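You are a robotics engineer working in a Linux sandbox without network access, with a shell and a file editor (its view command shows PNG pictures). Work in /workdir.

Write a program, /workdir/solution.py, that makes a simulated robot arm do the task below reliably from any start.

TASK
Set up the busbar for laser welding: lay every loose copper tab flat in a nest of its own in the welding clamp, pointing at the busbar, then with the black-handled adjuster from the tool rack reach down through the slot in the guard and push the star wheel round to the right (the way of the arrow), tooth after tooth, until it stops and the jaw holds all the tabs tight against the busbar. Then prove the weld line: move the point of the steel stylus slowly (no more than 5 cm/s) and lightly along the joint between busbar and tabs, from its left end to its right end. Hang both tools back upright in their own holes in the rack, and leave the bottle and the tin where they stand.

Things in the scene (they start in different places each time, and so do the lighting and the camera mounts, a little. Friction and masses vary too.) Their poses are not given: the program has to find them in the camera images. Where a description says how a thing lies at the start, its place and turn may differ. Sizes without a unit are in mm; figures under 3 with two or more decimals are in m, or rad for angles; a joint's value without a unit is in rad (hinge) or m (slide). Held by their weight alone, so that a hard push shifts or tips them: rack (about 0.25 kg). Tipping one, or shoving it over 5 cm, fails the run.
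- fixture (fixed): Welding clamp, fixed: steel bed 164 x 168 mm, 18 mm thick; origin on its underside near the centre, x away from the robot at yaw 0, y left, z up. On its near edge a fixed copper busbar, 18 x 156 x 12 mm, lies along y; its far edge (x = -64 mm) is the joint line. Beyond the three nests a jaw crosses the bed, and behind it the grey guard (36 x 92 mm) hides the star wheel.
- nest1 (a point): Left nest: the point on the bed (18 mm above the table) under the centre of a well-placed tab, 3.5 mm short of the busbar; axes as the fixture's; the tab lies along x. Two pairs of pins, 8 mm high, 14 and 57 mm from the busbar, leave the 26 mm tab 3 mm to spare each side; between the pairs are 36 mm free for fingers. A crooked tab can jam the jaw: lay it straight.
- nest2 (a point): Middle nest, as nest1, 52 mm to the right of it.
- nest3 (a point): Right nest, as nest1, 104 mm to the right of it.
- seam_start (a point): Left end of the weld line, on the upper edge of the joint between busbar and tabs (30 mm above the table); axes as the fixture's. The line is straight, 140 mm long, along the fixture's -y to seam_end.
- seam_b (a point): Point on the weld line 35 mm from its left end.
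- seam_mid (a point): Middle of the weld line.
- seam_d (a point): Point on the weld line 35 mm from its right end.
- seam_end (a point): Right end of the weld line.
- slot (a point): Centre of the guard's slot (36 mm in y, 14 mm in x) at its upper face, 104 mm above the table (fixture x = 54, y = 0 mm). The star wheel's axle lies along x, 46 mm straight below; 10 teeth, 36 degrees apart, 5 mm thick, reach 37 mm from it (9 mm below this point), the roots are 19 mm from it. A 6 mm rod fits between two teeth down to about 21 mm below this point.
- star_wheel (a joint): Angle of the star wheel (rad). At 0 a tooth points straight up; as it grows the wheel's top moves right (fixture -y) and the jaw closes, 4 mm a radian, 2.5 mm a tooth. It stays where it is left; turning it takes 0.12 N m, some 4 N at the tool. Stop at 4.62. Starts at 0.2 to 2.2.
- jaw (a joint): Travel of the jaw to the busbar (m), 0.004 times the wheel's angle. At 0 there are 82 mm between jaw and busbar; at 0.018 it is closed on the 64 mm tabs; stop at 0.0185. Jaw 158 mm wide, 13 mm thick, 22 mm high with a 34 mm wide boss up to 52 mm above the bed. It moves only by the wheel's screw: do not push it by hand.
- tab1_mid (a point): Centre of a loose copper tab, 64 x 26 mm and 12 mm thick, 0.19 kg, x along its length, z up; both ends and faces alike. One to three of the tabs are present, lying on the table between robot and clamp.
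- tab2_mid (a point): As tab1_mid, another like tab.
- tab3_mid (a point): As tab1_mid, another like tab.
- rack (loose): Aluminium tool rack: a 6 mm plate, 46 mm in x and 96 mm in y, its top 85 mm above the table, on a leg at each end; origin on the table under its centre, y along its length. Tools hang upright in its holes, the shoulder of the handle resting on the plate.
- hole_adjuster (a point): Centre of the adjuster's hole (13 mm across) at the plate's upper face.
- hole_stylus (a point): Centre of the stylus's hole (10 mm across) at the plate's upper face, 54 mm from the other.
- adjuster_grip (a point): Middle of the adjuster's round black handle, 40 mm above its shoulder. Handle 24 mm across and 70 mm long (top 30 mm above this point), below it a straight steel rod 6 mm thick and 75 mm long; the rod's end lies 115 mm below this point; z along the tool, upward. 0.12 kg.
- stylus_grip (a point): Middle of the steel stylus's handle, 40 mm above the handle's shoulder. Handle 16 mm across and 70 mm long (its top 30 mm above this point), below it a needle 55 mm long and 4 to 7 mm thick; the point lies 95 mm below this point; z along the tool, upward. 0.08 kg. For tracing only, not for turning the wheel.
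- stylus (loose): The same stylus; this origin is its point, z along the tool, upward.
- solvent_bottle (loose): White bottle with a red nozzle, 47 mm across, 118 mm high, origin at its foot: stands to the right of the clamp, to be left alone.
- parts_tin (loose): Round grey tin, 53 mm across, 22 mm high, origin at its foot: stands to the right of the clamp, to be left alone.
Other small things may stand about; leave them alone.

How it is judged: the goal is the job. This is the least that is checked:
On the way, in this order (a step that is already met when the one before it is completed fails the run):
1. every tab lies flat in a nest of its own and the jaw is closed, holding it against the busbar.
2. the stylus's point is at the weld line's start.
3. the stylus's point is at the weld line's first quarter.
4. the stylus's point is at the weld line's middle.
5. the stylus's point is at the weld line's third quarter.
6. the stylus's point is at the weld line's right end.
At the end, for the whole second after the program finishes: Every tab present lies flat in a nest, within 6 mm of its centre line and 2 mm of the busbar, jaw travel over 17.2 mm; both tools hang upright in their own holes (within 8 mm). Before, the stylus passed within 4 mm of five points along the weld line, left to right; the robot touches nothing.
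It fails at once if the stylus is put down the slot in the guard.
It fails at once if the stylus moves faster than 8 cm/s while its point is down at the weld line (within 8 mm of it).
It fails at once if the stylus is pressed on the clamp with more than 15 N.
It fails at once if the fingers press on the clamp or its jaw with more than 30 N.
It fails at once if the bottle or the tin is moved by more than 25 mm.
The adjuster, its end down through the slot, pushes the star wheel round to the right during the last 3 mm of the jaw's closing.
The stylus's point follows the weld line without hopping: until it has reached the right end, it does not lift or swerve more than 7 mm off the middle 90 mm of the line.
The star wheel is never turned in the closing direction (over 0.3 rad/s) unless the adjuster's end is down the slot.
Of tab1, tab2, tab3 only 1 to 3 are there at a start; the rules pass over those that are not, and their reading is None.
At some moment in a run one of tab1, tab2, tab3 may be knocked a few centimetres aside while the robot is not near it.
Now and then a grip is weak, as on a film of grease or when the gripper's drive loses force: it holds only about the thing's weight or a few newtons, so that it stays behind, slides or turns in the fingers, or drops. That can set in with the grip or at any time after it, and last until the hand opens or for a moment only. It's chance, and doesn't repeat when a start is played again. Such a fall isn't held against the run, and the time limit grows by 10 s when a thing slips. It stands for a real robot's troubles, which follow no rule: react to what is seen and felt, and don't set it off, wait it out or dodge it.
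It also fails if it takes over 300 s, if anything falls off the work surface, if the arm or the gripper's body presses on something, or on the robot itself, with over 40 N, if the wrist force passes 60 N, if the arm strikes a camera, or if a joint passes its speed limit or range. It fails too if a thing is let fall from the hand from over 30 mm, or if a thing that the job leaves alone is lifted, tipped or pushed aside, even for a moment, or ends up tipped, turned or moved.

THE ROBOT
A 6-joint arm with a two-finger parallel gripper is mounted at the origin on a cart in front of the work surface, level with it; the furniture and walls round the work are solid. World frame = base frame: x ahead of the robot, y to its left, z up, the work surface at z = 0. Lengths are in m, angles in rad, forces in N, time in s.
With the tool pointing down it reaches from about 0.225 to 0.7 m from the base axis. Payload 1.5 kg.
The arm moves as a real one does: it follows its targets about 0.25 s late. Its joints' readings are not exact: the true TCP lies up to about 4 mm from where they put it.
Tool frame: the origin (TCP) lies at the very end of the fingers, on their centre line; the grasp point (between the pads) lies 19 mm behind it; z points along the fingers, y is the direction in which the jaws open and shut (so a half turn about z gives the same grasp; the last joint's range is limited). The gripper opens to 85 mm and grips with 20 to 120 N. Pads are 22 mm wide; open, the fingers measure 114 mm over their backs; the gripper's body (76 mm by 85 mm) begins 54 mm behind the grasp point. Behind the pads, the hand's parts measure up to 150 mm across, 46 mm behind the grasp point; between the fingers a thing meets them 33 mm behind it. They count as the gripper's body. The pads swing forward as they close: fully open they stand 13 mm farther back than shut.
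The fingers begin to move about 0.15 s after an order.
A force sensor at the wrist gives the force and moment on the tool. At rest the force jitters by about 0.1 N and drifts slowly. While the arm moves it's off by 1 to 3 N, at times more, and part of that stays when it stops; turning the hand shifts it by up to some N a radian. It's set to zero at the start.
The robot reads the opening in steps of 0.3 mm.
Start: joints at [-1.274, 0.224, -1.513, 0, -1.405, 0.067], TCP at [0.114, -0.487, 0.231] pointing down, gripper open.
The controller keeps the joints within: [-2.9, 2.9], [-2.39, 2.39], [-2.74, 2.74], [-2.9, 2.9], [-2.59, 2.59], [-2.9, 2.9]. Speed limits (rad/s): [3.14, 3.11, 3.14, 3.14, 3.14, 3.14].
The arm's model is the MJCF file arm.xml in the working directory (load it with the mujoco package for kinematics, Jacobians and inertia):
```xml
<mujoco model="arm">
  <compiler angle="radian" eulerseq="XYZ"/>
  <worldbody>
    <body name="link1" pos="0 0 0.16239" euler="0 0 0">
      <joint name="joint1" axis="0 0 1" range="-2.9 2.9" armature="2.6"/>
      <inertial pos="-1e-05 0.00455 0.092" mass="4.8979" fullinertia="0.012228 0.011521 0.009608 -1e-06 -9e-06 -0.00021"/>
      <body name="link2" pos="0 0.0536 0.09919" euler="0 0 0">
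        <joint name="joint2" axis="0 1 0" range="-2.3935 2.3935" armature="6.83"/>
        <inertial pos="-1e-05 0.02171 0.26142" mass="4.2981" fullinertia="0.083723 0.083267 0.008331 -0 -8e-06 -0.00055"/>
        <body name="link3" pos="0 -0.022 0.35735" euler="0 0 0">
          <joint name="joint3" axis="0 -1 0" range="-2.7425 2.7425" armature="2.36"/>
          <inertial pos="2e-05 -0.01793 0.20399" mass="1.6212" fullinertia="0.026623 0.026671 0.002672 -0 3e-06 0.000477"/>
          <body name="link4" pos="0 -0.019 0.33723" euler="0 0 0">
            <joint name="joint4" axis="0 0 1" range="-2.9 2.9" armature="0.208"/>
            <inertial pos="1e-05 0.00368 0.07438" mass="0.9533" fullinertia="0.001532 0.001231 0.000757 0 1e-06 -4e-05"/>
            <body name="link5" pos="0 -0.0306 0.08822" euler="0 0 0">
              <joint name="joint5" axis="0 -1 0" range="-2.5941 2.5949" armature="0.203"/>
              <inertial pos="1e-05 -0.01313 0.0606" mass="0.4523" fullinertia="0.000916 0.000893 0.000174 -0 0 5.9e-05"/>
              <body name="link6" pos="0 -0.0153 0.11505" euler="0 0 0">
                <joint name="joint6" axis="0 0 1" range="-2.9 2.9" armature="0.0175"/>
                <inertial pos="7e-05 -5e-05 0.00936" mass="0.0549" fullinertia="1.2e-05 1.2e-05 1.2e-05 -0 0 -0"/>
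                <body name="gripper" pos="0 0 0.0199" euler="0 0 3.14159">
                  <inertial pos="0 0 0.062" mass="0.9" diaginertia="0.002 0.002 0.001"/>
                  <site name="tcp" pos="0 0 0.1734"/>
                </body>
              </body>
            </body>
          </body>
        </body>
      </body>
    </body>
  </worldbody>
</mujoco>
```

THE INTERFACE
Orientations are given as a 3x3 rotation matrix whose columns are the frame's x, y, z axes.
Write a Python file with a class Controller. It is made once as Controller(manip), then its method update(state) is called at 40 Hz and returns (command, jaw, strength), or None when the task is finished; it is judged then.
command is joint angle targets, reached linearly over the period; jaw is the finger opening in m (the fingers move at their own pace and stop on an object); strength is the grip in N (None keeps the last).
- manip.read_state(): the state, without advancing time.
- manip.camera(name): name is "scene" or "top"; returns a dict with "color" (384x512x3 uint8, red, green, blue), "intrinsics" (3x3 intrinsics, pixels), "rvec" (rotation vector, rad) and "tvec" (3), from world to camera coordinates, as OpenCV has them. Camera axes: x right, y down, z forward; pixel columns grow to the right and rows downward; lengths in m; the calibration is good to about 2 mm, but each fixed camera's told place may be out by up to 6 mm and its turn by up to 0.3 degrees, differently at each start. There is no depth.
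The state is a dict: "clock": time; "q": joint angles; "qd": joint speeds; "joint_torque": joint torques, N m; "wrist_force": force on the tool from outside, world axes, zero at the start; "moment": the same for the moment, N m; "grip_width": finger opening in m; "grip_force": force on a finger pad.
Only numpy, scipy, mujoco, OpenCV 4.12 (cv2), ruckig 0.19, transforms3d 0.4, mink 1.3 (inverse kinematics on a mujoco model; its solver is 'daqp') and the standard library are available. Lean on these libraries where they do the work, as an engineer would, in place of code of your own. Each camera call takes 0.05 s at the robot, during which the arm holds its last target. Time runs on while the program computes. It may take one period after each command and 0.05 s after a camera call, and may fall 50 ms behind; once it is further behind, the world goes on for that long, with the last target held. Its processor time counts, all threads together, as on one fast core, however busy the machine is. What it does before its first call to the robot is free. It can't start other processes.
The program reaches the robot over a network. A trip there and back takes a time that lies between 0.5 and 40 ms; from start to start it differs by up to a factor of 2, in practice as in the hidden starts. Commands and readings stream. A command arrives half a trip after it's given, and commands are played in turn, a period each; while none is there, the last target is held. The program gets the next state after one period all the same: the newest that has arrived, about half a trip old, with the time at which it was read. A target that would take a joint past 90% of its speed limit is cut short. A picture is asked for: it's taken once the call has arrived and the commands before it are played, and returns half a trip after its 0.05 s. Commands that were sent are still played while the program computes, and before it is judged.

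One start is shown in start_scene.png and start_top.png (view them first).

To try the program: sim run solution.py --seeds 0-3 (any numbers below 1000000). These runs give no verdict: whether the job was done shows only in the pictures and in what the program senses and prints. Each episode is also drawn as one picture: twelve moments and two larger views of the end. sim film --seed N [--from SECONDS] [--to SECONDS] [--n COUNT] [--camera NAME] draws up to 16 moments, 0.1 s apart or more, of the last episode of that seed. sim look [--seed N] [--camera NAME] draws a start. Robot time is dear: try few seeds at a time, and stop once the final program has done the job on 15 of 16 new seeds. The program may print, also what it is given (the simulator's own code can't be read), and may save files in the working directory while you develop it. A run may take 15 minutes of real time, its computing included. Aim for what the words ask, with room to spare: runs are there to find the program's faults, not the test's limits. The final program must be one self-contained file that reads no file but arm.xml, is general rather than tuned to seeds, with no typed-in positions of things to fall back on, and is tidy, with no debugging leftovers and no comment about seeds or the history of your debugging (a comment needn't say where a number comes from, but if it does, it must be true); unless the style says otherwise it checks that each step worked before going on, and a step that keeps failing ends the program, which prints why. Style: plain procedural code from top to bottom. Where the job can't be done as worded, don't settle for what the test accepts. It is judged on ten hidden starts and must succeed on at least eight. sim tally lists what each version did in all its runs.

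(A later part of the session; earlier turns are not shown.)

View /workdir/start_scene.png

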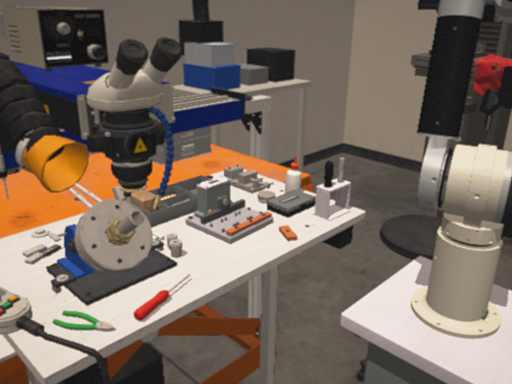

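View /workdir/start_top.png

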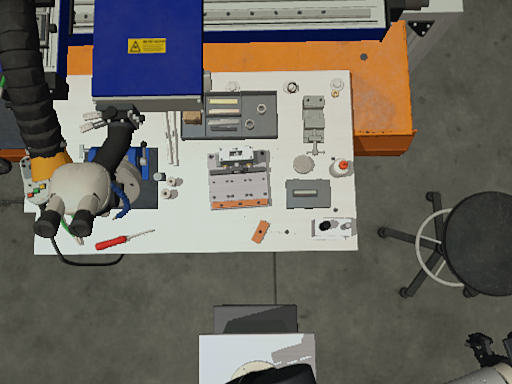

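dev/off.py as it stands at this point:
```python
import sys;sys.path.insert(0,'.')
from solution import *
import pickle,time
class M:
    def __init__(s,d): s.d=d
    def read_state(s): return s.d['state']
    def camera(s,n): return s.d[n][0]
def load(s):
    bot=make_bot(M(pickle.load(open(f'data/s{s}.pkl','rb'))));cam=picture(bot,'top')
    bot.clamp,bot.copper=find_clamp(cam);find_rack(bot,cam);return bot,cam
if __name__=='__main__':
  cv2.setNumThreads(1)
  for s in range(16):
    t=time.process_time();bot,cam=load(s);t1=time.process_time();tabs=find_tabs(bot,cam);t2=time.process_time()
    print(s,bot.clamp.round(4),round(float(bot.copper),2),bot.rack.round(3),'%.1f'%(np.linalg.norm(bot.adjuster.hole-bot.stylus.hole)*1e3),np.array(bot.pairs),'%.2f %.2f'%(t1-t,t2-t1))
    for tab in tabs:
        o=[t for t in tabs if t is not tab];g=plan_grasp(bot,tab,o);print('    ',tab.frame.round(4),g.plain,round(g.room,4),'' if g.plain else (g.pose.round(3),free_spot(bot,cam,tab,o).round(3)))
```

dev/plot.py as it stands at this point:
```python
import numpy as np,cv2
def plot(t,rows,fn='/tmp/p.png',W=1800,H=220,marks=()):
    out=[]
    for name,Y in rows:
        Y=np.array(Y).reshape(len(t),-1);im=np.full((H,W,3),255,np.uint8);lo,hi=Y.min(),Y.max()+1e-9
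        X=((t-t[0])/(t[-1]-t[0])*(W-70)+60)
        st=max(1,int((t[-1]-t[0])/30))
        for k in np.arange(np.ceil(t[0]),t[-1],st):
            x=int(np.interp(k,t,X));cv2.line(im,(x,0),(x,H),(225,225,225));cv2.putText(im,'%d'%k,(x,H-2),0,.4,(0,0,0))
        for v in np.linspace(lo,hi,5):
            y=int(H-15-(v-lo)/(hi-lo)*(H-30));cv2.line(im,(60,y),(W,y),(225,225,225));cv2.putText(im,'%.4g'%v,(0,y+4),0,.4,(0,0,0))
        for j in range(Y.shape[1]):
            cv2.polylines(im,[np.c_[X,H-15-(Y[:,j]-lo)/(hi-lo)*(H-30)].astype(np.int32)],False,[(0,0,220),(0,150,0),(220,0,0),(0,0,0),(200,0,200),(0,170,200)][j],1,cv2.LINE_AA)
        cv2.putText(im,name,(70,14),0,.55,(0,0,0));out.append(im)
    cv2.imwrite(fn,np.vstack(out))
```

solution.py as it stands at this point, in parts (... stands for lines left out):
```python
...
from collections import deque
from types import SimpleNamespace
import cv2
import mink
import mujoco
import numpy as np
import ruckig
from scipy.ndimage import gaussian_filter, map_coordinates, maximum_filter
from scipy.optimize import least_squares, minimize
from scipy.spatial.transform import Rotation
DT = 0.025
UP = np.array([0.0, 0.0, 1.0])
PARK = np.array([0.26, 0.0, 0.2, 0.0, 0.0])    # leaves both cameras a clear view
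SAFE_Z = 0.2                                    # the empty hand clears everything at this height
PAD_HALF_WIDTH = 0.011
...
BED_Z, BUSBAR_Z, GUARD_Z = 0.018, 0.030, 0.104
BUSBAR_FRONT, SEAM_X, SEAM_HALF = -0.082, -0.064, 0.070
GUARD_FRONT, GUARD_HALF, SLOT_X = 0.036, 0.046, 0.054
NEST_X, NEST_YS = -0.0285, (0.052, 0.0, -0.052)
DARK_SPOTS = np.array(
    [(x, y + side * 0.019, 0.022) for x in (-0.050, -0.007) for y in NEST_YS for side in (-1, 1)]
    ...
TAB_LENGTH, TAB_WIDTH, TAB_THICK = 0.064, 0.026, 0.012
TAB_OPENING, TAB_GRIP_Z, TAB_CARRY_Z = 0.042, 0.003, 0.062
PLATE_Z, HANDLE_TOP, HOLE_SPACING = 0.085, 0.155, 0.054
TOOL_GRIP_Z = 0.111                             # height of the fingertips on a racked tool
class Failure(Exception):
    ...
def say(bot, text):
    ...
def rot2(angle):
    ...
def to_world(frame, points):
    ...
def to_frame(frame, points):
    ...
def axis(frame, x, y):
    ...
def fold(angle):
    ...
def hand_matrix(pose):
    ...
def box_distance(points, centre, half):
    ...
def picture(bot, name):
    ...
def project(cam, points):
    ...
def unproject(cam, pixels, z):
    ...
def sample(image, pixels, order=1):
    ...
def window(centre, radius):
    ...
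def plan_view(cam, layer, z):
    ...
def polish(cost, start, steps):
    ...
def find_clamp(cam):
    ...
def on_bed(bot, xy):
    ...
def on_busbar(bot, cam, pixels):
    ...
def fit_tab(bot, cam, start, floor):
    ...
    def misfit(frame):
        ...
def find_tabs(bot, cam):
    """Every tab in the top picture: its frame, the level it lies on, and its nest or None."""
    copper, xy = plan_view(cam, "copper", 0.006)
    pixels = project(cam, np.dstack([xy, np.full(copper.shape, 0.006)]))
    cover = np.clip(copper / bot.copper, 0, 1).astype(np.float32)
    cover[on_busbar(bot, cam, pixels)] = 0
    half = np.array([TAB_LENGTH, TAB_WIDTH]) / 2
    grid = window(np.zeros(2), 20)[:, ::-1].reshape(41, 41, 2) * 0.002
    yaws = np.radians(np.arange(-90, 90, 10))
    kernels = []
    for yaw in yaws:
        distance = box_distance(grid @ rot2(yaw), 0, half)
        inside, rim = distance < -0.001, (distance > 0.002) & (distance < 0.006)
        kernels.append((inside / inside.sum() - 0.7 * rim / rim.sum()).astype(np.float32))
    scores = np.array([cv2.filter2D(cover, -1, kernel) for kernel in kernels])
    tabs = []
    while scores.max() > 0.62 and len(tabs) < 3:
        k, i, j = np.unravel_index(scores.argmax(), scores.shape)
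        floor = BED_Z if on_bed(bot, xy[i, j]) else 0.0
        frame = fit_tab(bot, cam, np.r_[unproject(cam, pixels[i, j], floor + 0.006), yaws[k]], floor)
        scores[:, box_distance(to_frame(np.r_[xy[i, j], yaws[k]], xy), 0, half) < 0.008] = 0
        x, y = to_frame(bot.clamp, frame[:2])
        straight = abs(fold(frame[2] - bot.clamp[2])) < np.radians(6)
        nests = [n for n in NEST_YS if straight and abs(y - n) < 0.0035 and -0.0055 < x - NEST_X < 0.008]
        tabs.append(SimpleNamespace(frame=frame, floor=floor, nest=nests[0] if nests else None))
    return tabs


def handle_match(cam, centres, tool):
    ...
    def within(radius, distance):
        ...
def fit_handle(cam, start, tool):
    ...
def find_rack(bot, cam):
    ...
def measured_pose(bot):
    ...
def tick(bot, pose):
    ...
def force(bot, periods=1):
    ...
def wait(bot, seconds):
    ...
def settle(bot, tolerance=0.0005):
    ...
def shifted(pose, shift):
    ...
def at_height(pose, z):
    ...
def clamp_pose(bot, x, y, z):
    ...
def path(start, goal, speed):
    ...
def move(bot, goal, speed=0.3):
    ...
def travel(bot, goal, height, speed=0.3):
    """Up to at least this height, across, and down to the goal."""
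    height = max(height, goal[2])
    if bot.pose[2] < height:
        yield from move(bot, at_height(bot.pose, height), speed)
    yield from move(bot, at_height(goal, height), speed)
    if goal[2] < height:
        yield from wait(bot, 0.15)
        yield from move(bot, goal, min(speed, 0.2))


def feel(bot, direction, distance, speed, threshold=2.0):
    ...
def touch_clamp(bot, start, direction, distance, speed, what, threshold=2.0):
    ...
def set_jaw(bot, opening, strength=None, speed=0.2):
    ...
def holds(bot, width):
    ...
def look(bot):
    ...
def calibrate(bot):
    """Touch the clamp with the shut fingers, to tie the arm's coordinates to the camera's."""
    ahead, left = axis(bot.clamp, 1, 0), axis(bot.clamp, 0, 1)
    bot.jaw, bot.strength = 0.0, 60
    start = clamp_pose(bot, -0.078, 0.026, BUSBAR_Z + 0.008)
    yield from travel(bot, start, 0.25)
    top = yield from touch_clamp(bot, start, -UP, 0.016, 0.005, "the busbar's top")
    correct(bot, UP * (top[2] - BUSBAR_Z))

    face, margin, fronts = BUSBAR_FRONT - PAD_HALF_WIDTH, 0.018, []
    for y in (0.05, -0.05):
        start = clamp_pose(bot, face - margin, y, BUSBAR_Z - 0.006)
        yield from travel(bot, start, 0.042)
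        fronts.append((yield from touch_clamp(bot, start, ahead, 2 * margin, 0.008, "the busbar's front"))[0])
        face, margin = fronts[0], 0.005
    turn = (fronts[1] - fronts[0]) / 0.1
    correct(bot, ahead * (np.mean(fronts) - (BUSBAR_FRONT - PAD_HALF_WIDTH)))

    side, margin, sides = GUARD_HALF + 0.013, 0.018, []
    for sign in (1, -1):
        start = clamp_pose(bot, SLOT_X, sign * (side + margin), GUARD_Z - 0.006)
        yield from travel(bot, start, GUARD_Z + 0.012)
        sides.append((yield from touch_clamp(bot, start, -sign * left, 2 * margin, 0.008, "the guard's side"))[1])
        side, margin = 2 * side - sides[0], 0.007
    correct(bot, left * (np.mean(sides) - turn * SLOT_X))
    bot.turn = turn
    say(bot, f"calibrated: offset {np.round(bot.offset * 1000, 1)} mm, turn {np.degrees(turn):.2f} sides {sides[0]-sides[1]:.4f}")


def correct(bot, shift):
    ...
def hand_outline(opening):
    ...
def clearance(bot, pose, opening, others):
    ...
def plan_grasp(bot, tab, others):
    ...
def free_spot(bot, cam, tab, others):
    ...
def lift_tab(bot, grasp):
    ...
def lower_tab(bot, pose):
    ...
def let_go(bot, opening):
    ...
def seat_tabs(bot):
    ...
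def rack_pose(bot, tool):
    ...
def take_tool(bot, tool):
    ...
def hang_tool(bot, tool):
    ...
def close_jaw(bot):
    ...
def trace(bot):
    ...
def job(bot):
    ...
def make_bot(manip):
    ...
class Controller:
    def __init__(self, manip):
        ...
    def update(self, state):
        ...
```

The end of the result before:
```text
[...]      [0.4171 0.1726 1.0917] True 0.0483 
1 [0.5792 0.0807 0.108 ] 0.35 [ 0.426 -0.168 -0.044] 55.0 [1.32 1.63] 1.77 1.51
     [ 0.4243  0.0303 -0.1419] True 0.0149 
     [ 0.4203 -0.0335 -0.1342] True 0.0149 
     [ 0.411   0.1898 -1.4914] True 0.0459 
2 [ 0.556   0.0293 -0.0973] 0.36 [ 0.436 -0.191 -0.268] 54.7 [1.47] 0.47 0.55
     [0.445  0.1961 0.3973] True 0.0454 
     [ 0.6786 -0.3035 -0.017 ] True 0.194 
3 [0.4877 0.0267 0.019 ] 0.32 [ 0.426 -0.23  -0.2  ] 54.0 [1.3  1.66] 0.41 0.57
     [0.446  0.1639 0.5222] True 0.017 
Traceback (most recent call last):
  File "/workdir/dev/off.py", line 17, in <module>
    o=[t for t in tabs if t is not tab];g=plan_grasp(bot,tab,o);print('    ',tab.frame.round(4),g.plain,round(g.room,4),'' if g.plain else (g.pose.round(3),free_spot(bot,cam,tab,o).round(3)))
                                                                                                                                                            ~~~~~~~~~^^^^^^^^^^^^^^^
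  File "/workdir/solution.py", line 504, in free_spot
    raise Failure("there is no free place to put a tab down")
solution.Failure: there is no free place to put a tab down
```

```bash
cd /workdir; python - <<'E'
s=open('solution.py').read()
s=s.replace("""        x, y = to_frame(bot.clamp, frame[:2])
        straight""","""        hole = window(project(cam, np.r_[frame[:2], floor + TAB_THICK]), 1)
        face = project(cam, to_world(frame, [(x, 0, floor + TAB_THICK) for x in (-0.02, -0.012, 0.012, 0.02)]))
        if sample(cam["grey"], hole).min() > 0.75 * sample(cam["grey"], face).min():
            continue
        x, y = to_frame(bot.clamp, frame[:2])
        straight""")
s=s.replace("""    cover[on_busbar(bot, cam, pixels)] = 0
""","""    cover[on_busbar(bot, cam, pixels)] = 0
    cover[cv2.morphologyEx(cover, cv2.MORPH_OPEN, np.ones((40, 40))) > 0.5] = 0    # orange furniture
""")
open('solution.py','w').write(s)
E
OMP_NUM_THREADS=1 OPENBLAS_NUM_THREADS=1 python dev/off.py
```

```text
0 [ 0.5855  0.0921 -0.1141] 0.33 [ 0.432 -0.205  0.141] 54.7 [1.7] 0.75 0.89
     [ 0.434  -0.0497  0.036 ] True 0.0406 
     [ 0.4285  0.0606 -0.2259] True 0.0417 
     [0.4171 0.1726 1.0917] True 0.0483 
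1 [0.5792 0.0807 0.108 ] 0.35 [ 0.426 -0.168 -0.044] 55.0 [1.32 1.63] 1.03 1.28
     [ 0.4243  0.0303 -0.1419] True 0.0149 
     [ 0.4203 -0.0335 -0.1342] True 0.0149 
     [ 0.411   0.1898 -1.4914] True 0.0459 
2 [ 0.556   0.0293 -0.0973] 0.36 [ 0.436 -0.191 -0.268] 54.7 [1.47] 0.16 0.52
     [0.445  0.1961 0.3973] True 0.0454 
3 [0.4877 0.0267 0.019 ] 0.32 [ 0.426 -0.23  -0.2  ] 54.0 [1.3  1.66] 0.18 1.28
     [0.446  0.1639 0.5222] True 0.017 
4 [ 0.5809  0.0525 -0.1023] 0.3 [ 0.425 -0.202 -0.195] 54.1 [0.98 1.4  1.81] 0.40 0.57
     [0.4427 0.2197 0.203 ] True 0.0577 
     [ 0.4241 -0.1008  0.3248] False 0.0105 (array([ 0.424, -0.101, -0.003, -1.246,  0.   ]), array([ 0.424, -0.061,  0.325]))
     [ 0.418   0.0391 -0.45  ] True 0.0526 
5 [ 0.5848  0.0539 -0.0539] 0.32 [ 0.42  -0.203 -0.271] 54.1 [1.8] 0.22 0.56
     [0.4274 0.0543 0.0122] True 0.018 
     [ 0.4166  0.1422 -1.1259] True 0.0473 
     [ 0.4237 -0.0334  0.2478] True 0.0371 
6 [ 0.5554  0.0244 -0.0272] 0.23 [ 0.44  -0.186 -0.092] 54.4 [1.8] 0.31 0.54
     [0.5235 0.1678 0.1877] True 0.0208 
7 [ 0.5809  0.0849 -0.0653] 0.38 [ 0.429 -0.184  0.202] 55.2 [1.69] 0.31 0.55
     [ 0.4265 -0.0266  0.141 ] True 0.0271 
     [0.4207 0.2383 0.2425] True 0.066 
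     [0.4307 0.0677 0.799 ] True 0.0289 
8 [0.5602 0.076  0.0696] 0.33 [ 0.438 -0.206 -0.069] 54.9 [1.34 1.41 1.76] 0.21 0.56
     [ 0.4192 -0.0982 -0.1197] False 0.0181 (array([ 0.419, -0.098, -0.003,  1.451,  0.   ]), array([ 0.419, -0.058, -0.12 ]))
     [ 0.4181  0.0697 -1.0123] True 0.02 
     [0.4242 0.1699 1.1235] True 0.013 
9 [0.5937 0.0276 0.063 ] 0.33 [ 0.435 -0.141  0.263] 54.4 [1.74] 0.17 0.53
     [ 0.4333  0.1183 -0.1925] True 0.0584 
10 [ 0.5513  0.029  -0.0891] 0.28 [ 0.436 -0.219  0.209] 54.3 [1.35 1.53] 0.23 0.54
     [0.4124 0.1178 1.4637] True 0.0252 
11 [ 0.5655  0.0362 -0.1128] 0.34 [ 0.415 -0.183 -0.219] 54.4 [1.64] 0.26 0.56
     [0.424  0.0624 0.0126] True 0.0427 
     [ 0.4141 -0.0326 -0.1769] True 0.0351 
     [0.4636 0.195  0.5549] True 0.0339 
12 [ 0.5812  0.1025 -0.0829] 0.34 [ 0.426 -0.206 -0.227] 54.7 [1.46 1.76] 0.37 0.59
     [0.4365 0.229  0.3891] True 0.0428 
     [ 0.4256  0.0479 -0.1268] True 0.0495 
     [ 0.4152 -0.0702 -1.5965] True 0.0435 
13 [ 0.5903  0.0463 -0.0599] 0.29 [ 0.425 -0.18  -0.296] 55.0 [1.65] 0.33 0.56
     [0.4416 0.0497 1.3984] True 0.0265 
     [ 0.4489  0.1371 -0.2988] True 0.0185 
     [ 0.4367 -0.0408  0.2931] True 0.0209 
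14 [0.5553 0.0709 0.0919] 0.33 [ 0.422 -0.11   0.139] 54.5 [1.1  1.63] 0.35 0.55
     [ 0.4211  0.0183 -1.6098] True 0.0163 
15 [ 0.5832  0.0591 -0.1034] 0.24 [ 0.419 -0.185 -0.082] 54.9 [1.74] 0.33 0.66
     [ 0.4221  0.106  -0.1691] True 0.063 
     [ 0.4349 -0.0347 -1.5948] True 0.0205
```

```bash
cd /workdir; cat > dev/wrap.py <<'E'

# ---- development logging
import pickle as _p, time as _t, sys as _s
_LOG=[];_PICS=[];_TXT=[]
_picture=picture
def picture(bot,name):
    c=_picture(bot,name);_PICS.append((bot.state['clock'],name,bot.pose.copy(),bot.offset.copy(),{k:c[k] for k in ('color','rvec','tvec','intrinsics')}));return c
_Base=Controller
class Controller(_Base):
    def update(s,st):
        b=s.bot
        try: r=super().update(st)
        except Exception:
            import traceback;traceback.print_exc(file=_s.stdout);r=None
        _LOG.append(np.r_[st['clock'],b.pose[:3],getattr(b,'tcp',b.pose[:3]),st['wrist_force'],st['moment'],st['grip_width'],st['grip_force'],b.pose[3:],b.jaw])
        if r is None or len(_LOG)%2000==0:
            fn='/workdir/data/r%03d_%03d.pkl'%(b.clamp[0]*1e4%1000,b.clamp[1]*1e4%1000)
            _p.dump((np.array(_LOG),_PICS,dict(clamp=b.clamp,rack=b.rack,copper=b.copper,adj=b.adjuster.hole,sty=b.stylus.hole)),open(fn,'wb'))
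            if r is None: print(fn)
        return r
E
cat > dev/snap.py <<'E'
_tc=touch_clamp
def touch_clamp(bot,*a,**k):
    r=yield from _tc(bot,*a,**k)
    if bot.state['grip_width']>.005: picture(bot,'scene')
    return r
_tt=take_tool
def take_tool(bot,tool):
    picture(bot,'scene')
    yield from _tt(bot,tool)
    yield from settle(bot)
    picture(bot,'scene')
E
cat > dev/pl.py <<'E'
import sys;sys.path.insert(0,'dev')
from plot import *;import pickle
L,P,I=pickle.load(open(sys.argv[1],'rb'));a,b=map(float,sys.argv[2:4]);L=L[(L[:,0]>a)&(L[:,0]<b)]
c=I['clamp'];R=np.array([[np.cos(c[2]),-np.sin(c[2]),0],[np.sin(c[2]),np.cos(c[2]),0],[0,0,1]])
p=(L[:,4:7]-np.r_[c[:2],0])@R*1e3
plot(L[:,0],[('xy',p[:,:2]),('z',p[:,2]),('F',L[:,7:10]@R),('Fc',np.clip(L[:,7:10]@R,-4,4)),('M',np.clip(L[:,10:13]@R,-2,2)),('w',L[:,13]*1e3),('gf',L[:,14])],H=190)
E
cat solution.py dev/wrap.py dev/snap.py > dev/run.py; time sim run dev/run.py --seeds 4
```

```text
seed 4: ran (30.57 s, 0.53 s of it while the program computed)
  peaks (forces smoothed over 0.04 s; joint_speed as a share of its limit): {'wrist_N': 8.45, 'joint_speed': 0.32}
  printed:
      29.3 s  giving up: the guard's side was not felt where it was seen
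    /workdir/data/r808_525.pkl
seed 4 drawn, picture: /workdir/pics/film_20_4.png
1 run

real	1m37.609s
user	0m0.039s
sys	0m0.011s
```

```bash
cd /workdir; python dev/pl.py data/r808_525.pkl 3 30
```

View /tmp/p.png

View /workdir/pics/film_20_4.png

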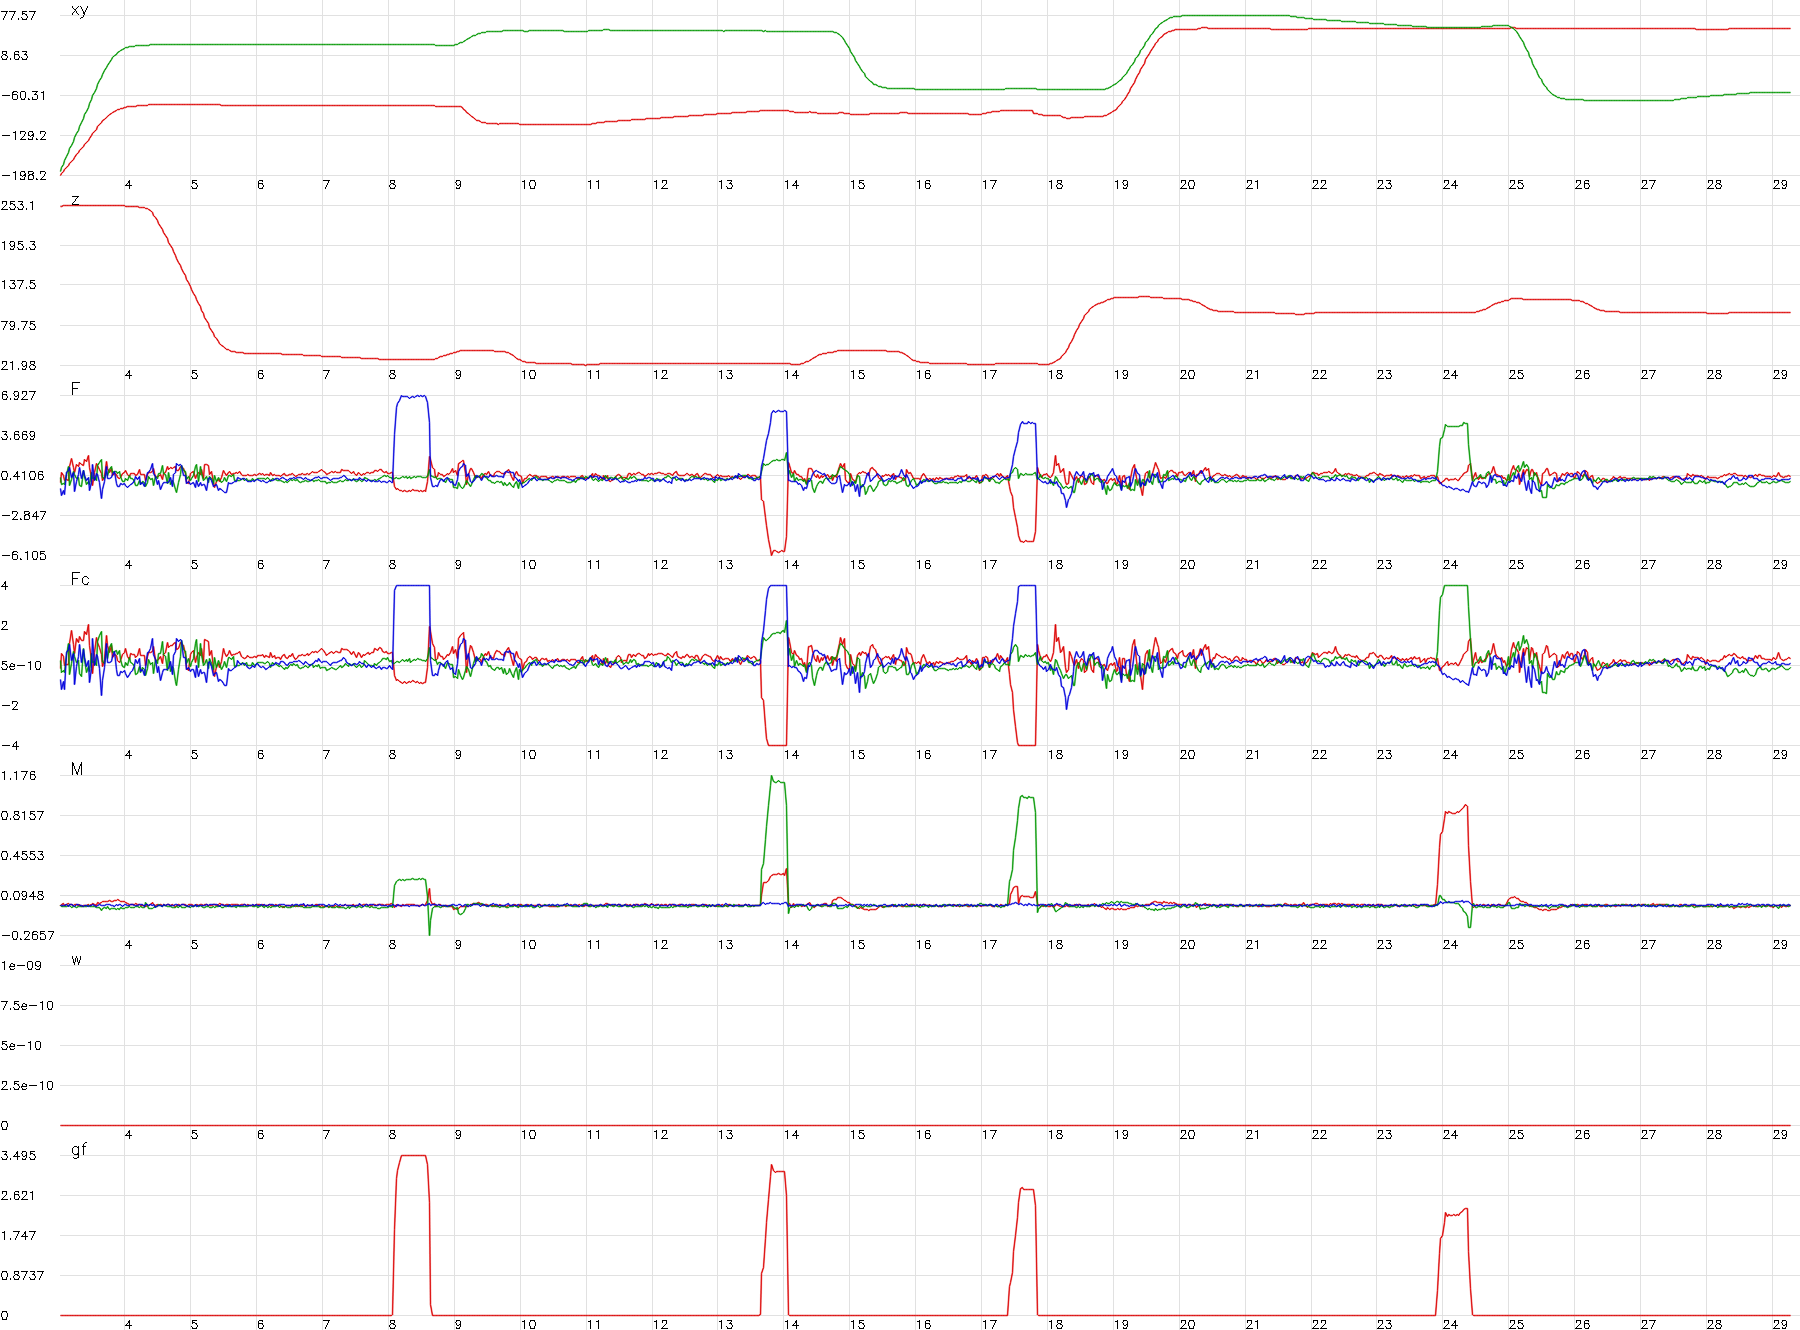

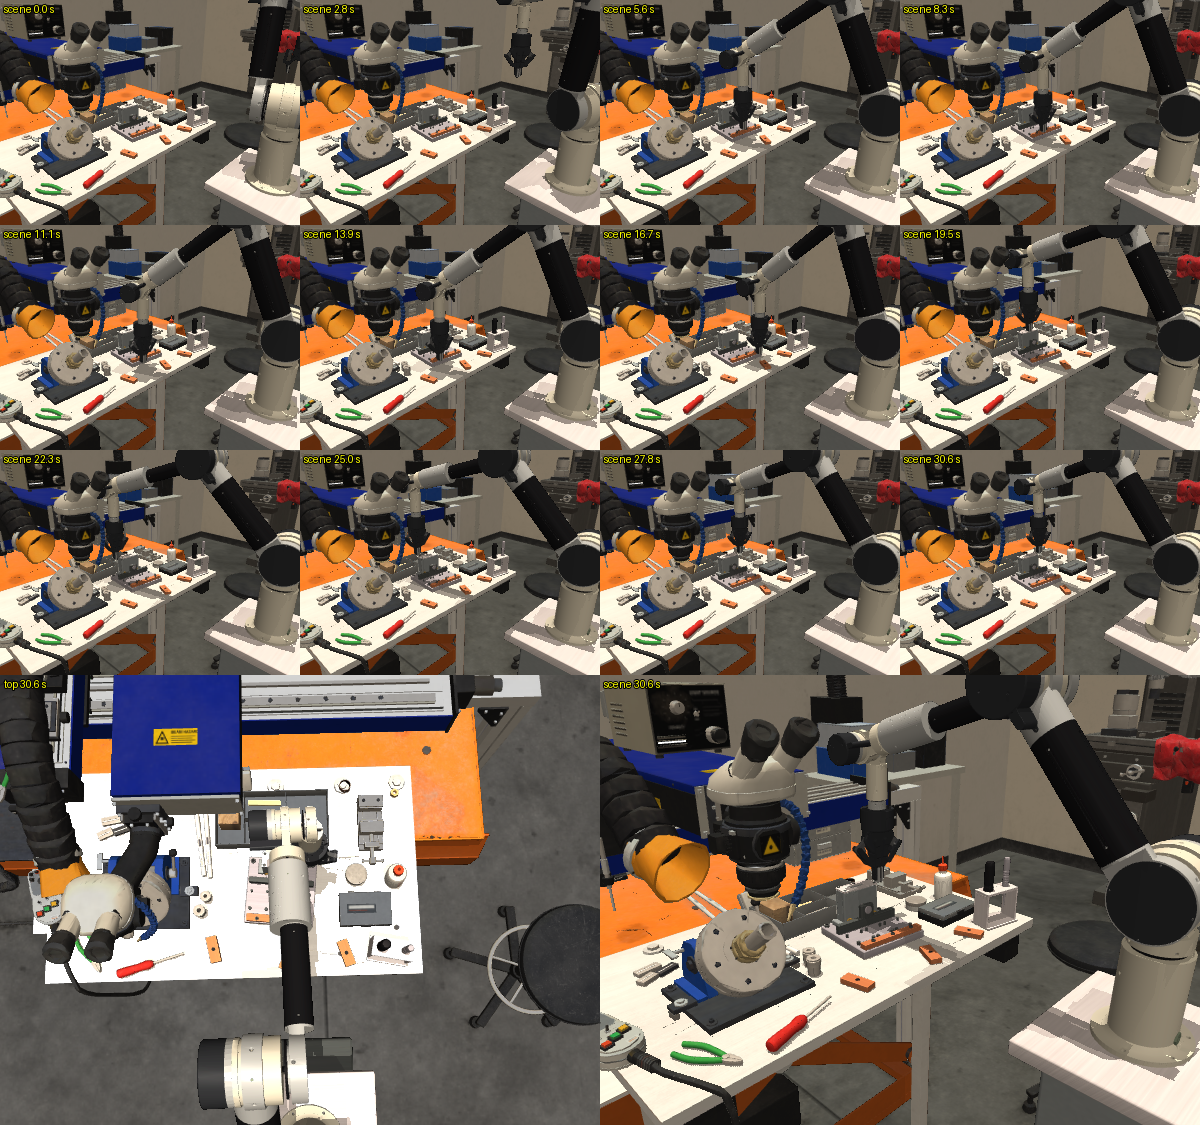

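```bash
cd /workdir; cat > dev/pe.py <<'E'
import sys;sys.path.insert(0,'dev')
from plot import *;import pickle
L,P,I=pickle.load(open(sys.argv[1],'rb'));a,b=map(float,sys.argv[2:4]);L=L[(L[:,0]>a)&(L[:,0]<b)]
c=I['clamp'];R=np.array([[np.cos(c[2]),-np.sin(c[2]),0],[np.sin(c[2]),np.cos(c[2]),0],[0,0,1]])
p=(L[:,4:7]-np.r_[c[:2],0])@R*1e3;q=(L[:,1:4]-np.r_[c[:2],0])@R*1e3
w=float(sys.argv[4]) if len(sys.argv)>4 else 1e3
f=lambda k:np.clip(np.c_[p[:,k],q[:,k]],np.median(p[:,k])-w,np.median(p[:,k])+w)
plot(L[:,0],[('x',f(0)),('y',f(1)),('z',f(2)),('F',L[:,7:10]@R),('w',L[:,13]*1e3)],H=250)
E
python dev/pe.py data/r808_525.pkl 19.9 29 6; cp /tmp/p.png /tmp/q.png;python dev/pe.py data/r808_525.pkl 9.9 18 6
```

View /tmp/p.png

View /tmp/q.png

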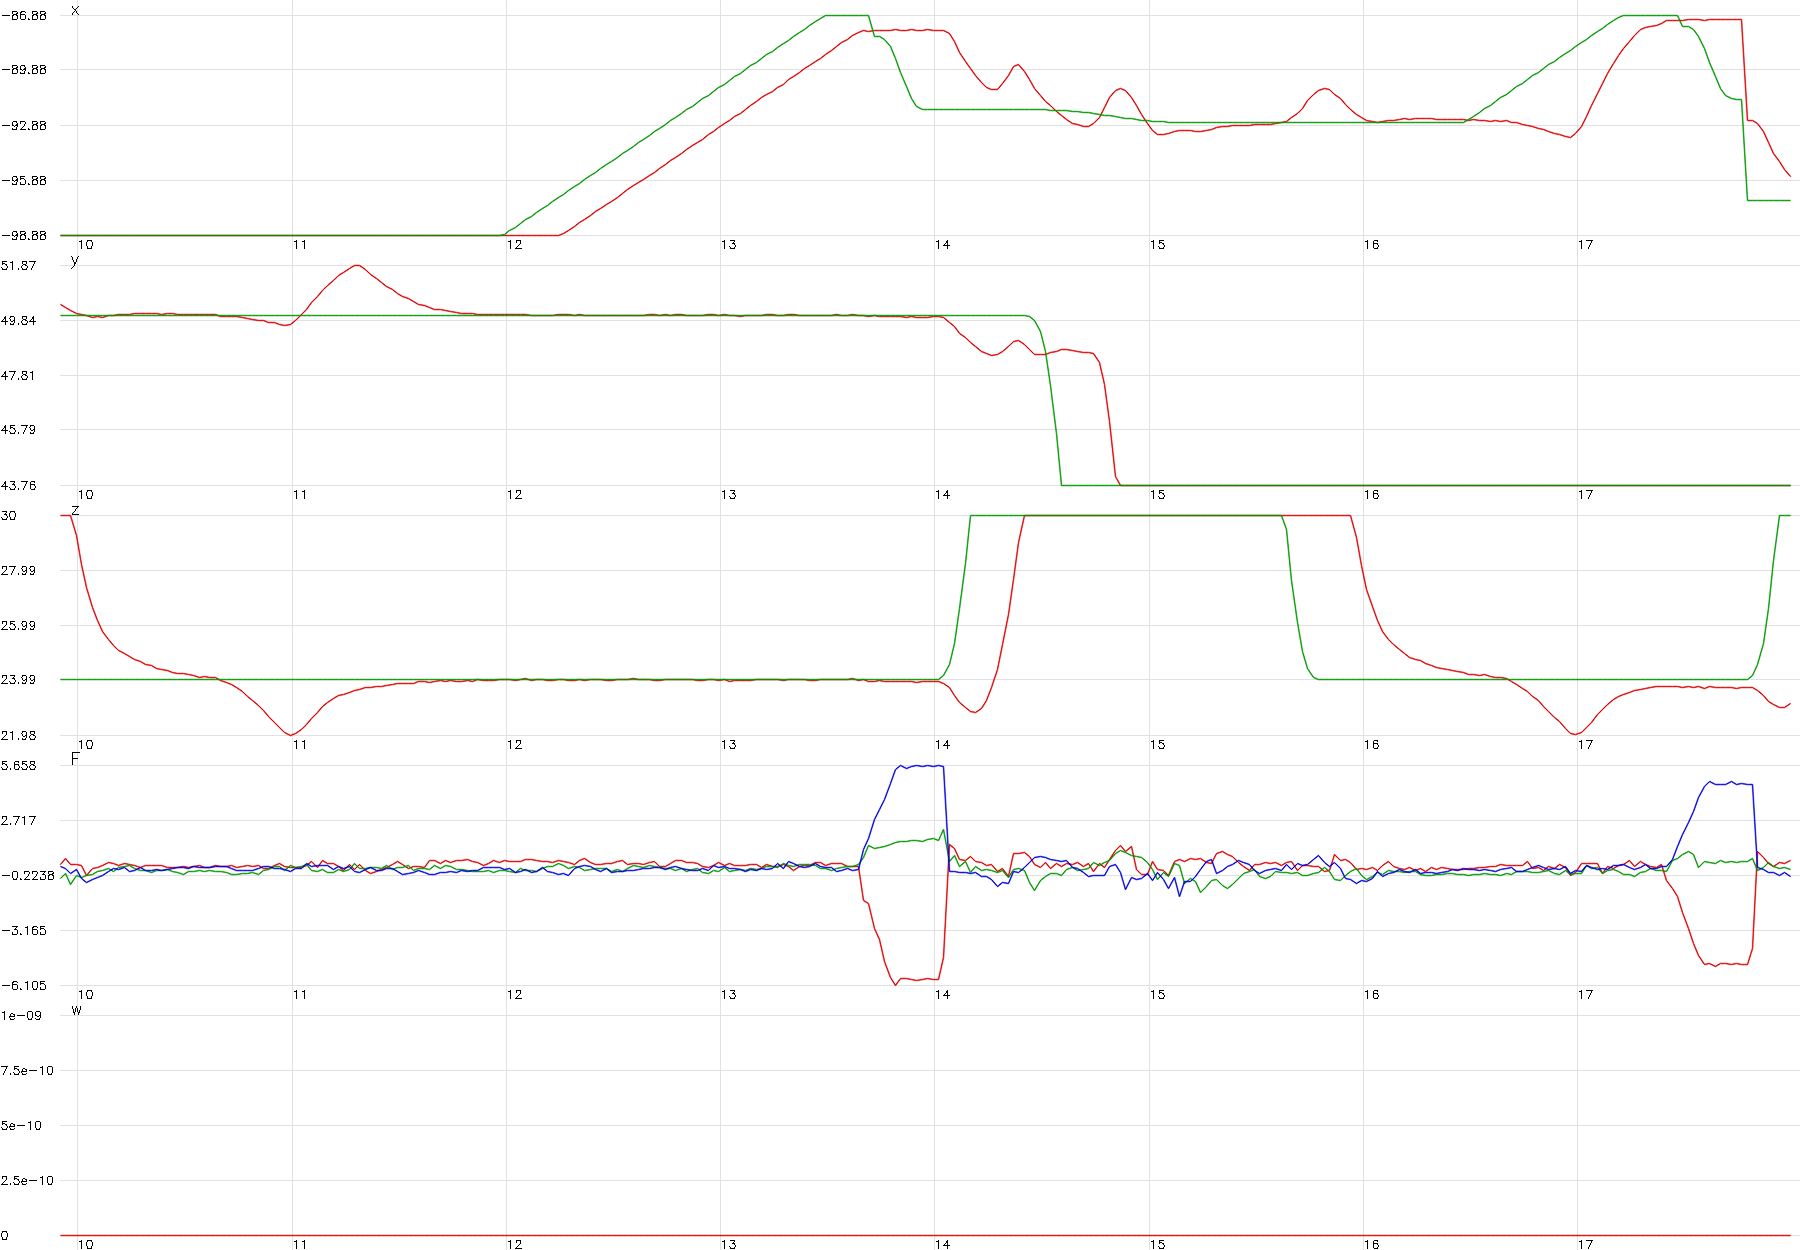

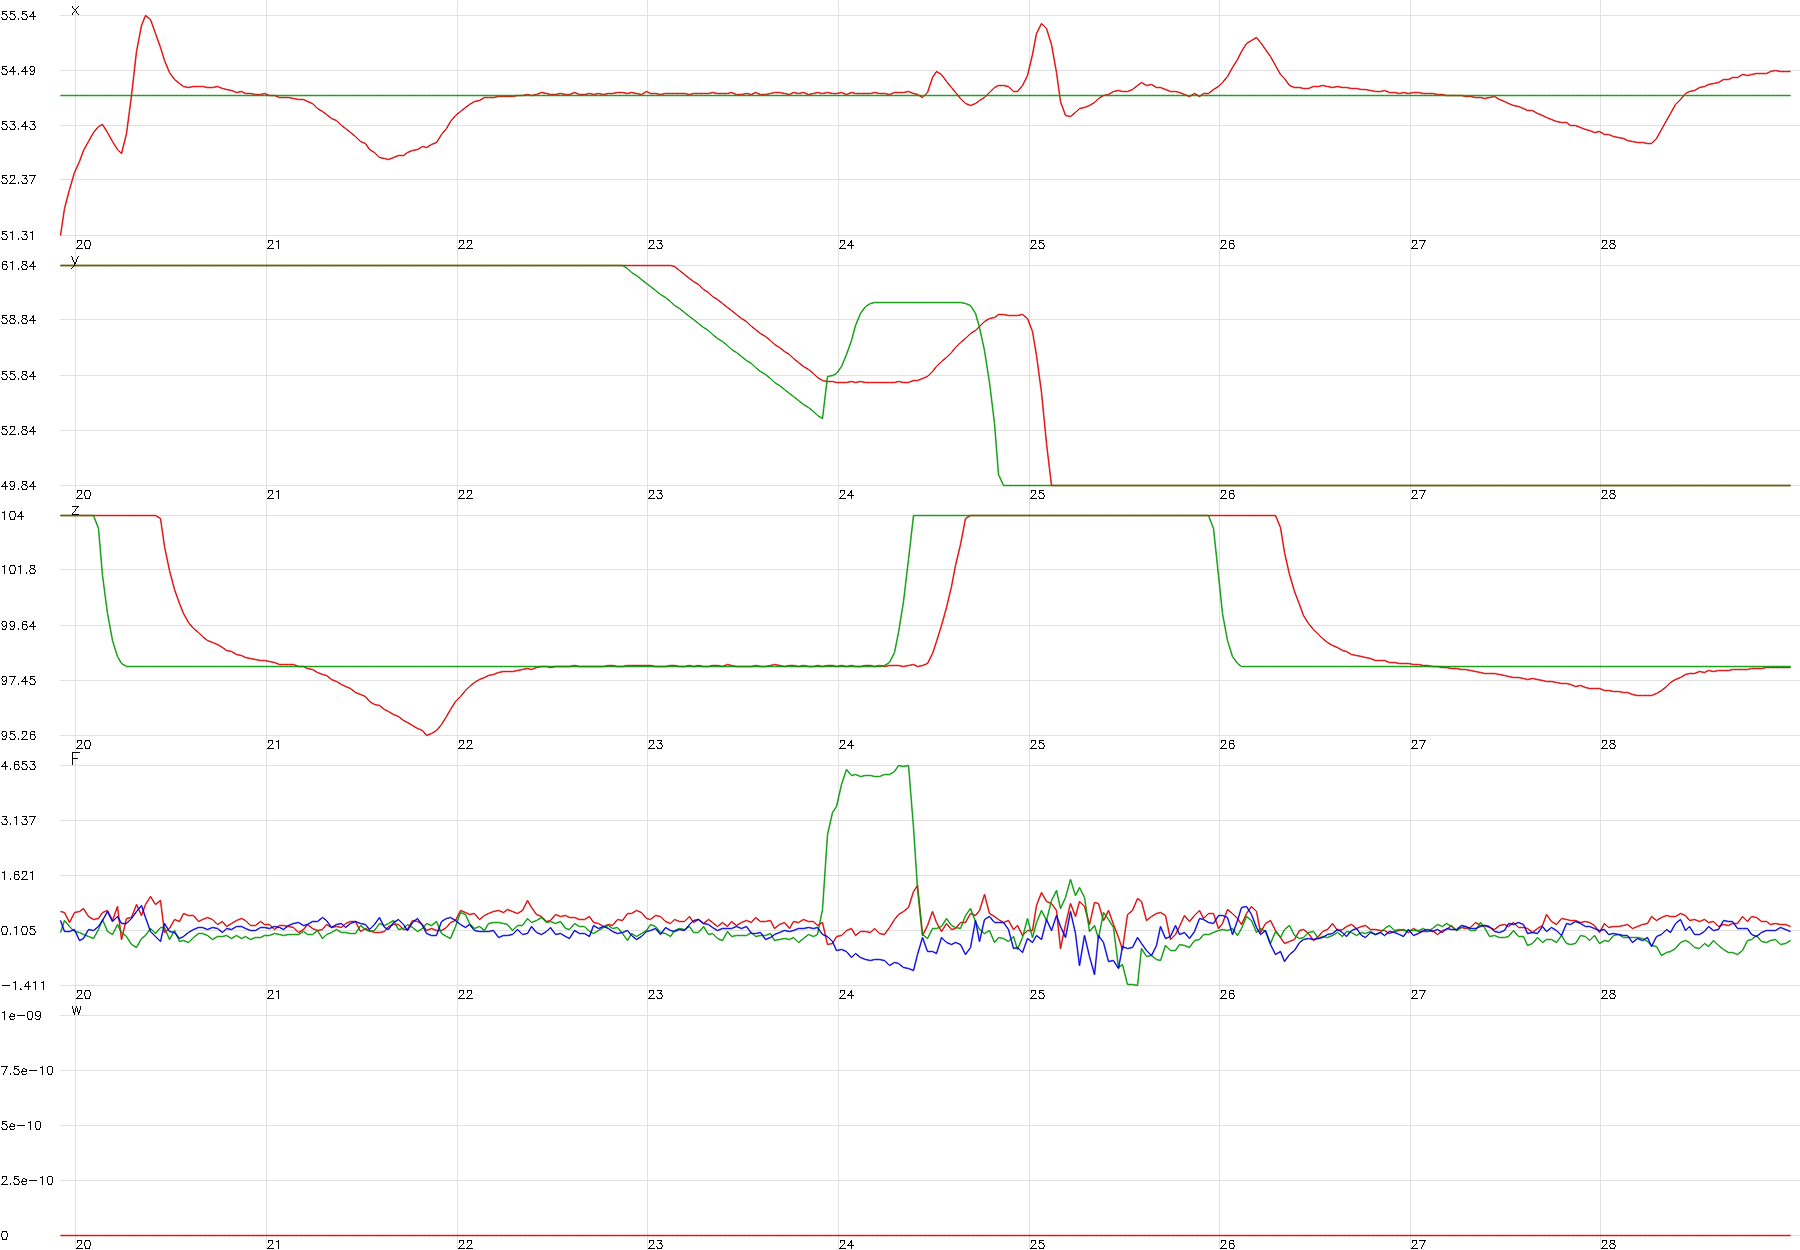

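```bash
cd /workdir; python - <<'E'
s=open('solution.py').read()
s=s.replace("GUARD_HALF + 0.013, 0.018","GUARD_HALF + 0.008, 0.018").replace("side, margin = 2 * side - sides[0], 0.007","side, margin = 2 * side - sides[0], 0.008")
s=s.replace("""        yield from move(bot, at_height(bot.pose, height), speed)
""","""        yield from move(bot, at_height(bot.pose, height), speed)
        yield from wait(bot, 0.15)
""")
open('solution.py','w').write(s)
E
cat solution.py dev/wrap.py dev/snap.py > dev/run.py; time sim run dev/run.py --seeds 4
```

```text
seed 4: ran (216.16 s, 3.28 s of it while the program computed)
  peaks (forces smoothed over 0.04 s; joint_speed as a share of its limit): {'wrist_N': 40.05, 'joint_speed': 0.8}
  printed:
      29.0 s  calibrated: offset [ 5.5 -0.5 -0.5] mm, turn 0.36 sides 0.1102
      31.4 s  [([-154.5, 152.2], 17.5, None), ([-140.3, -168.5], 24.5, None), ([-160.7, -30.0], -19.9, None)]
      31.4 s  grasp True [0.443 0.22  0.003 0.203 0.   ] 0.0577 None
      43.4 s  tab down at 0.3329230464361385
      47.1 s  [([-140.3, -168.5], 24.4, None), ([-29.3, 49.7], -0.7, 0.052), ([-160.8, -30.0], -19.8, None)]
      47.1 s  grasp True [ 0.418  0.039  0.003 -0.449  0.   ] 0.0527 None
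      58.6 s  tab down at 0.3065748091897677
      62.2 s  [([-140.3, -168.5], 24.4, None), ([-29.3, 49.7], -0.7, 0.052), ([-29.3, -2.1], -0.5, 0.0)]
      62.2 s  grasp False [ 0.424 -0.101 -0.003 -1.246  0.   ] 0.0105 [ 0.42410581 -0.06077445  0.3244231 ]
      73.7 s  tab down at 0.7687872441768914
      77.5 s  [([-29.3, 49.7], -0.7, 0.052), ([-29.2, -2.1], -0.5, 0.0), ([-144.8, -129.0], 23.6, None)]
      77.5 s  grasp True [ 0.424 -0.061  0.003  0.31   0.   ] 0.0254 None
      89.2 s  tab down at 0.2949100077507469
      92.8 s  [([-29.3, 49.7], -0.7, 0.052), ([-29.2, -2.1], -0.5, 0.0), ([-27.8, -54.0], 0.1, -0.052)]
     111.2 s  reach 0.1013 x 0.0541
     116.0 s  tooth at depth 0.0106
     148.8 s  stall 5 [0.05346655 0.00311537 0.18497191]
     160.0 s  hung [ 0.43059281 -0.17534092  0.11134111] [ 0.43052595 -0.17554924  0.111       1.37602007  0.        ]
     164.1 s  [([-29.7, 49.6], -0.2, 0.052), ([-30.3, -2.2], -0.0, 0.0), ([-30.1, -53.9], 0.4, -0.052)]
     187.2 s  tops [np.float64(0.11122301405983256), np.float64(0.11119596882778596)] x -0.0655
     210.5 s  hung [ 0.4201226  -0.2285974   0.11127384] [ 0.42004849 -0.22865955  0.111       1.37602007  0.        ]
     214.8 s  adjuster [-1.88973999  0.61482239] 0.8984963830816454
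     214.8 s  stylus [-1.58344269  0.34826279] 0.9418690936330356
    /workdir/data/r808_525.pkl
seed 4 drawn, picture: /workdir/pics/film_21_4.png
1 run

real	12m19.727s
user	0m0.038s
sys	0m0.135s
```

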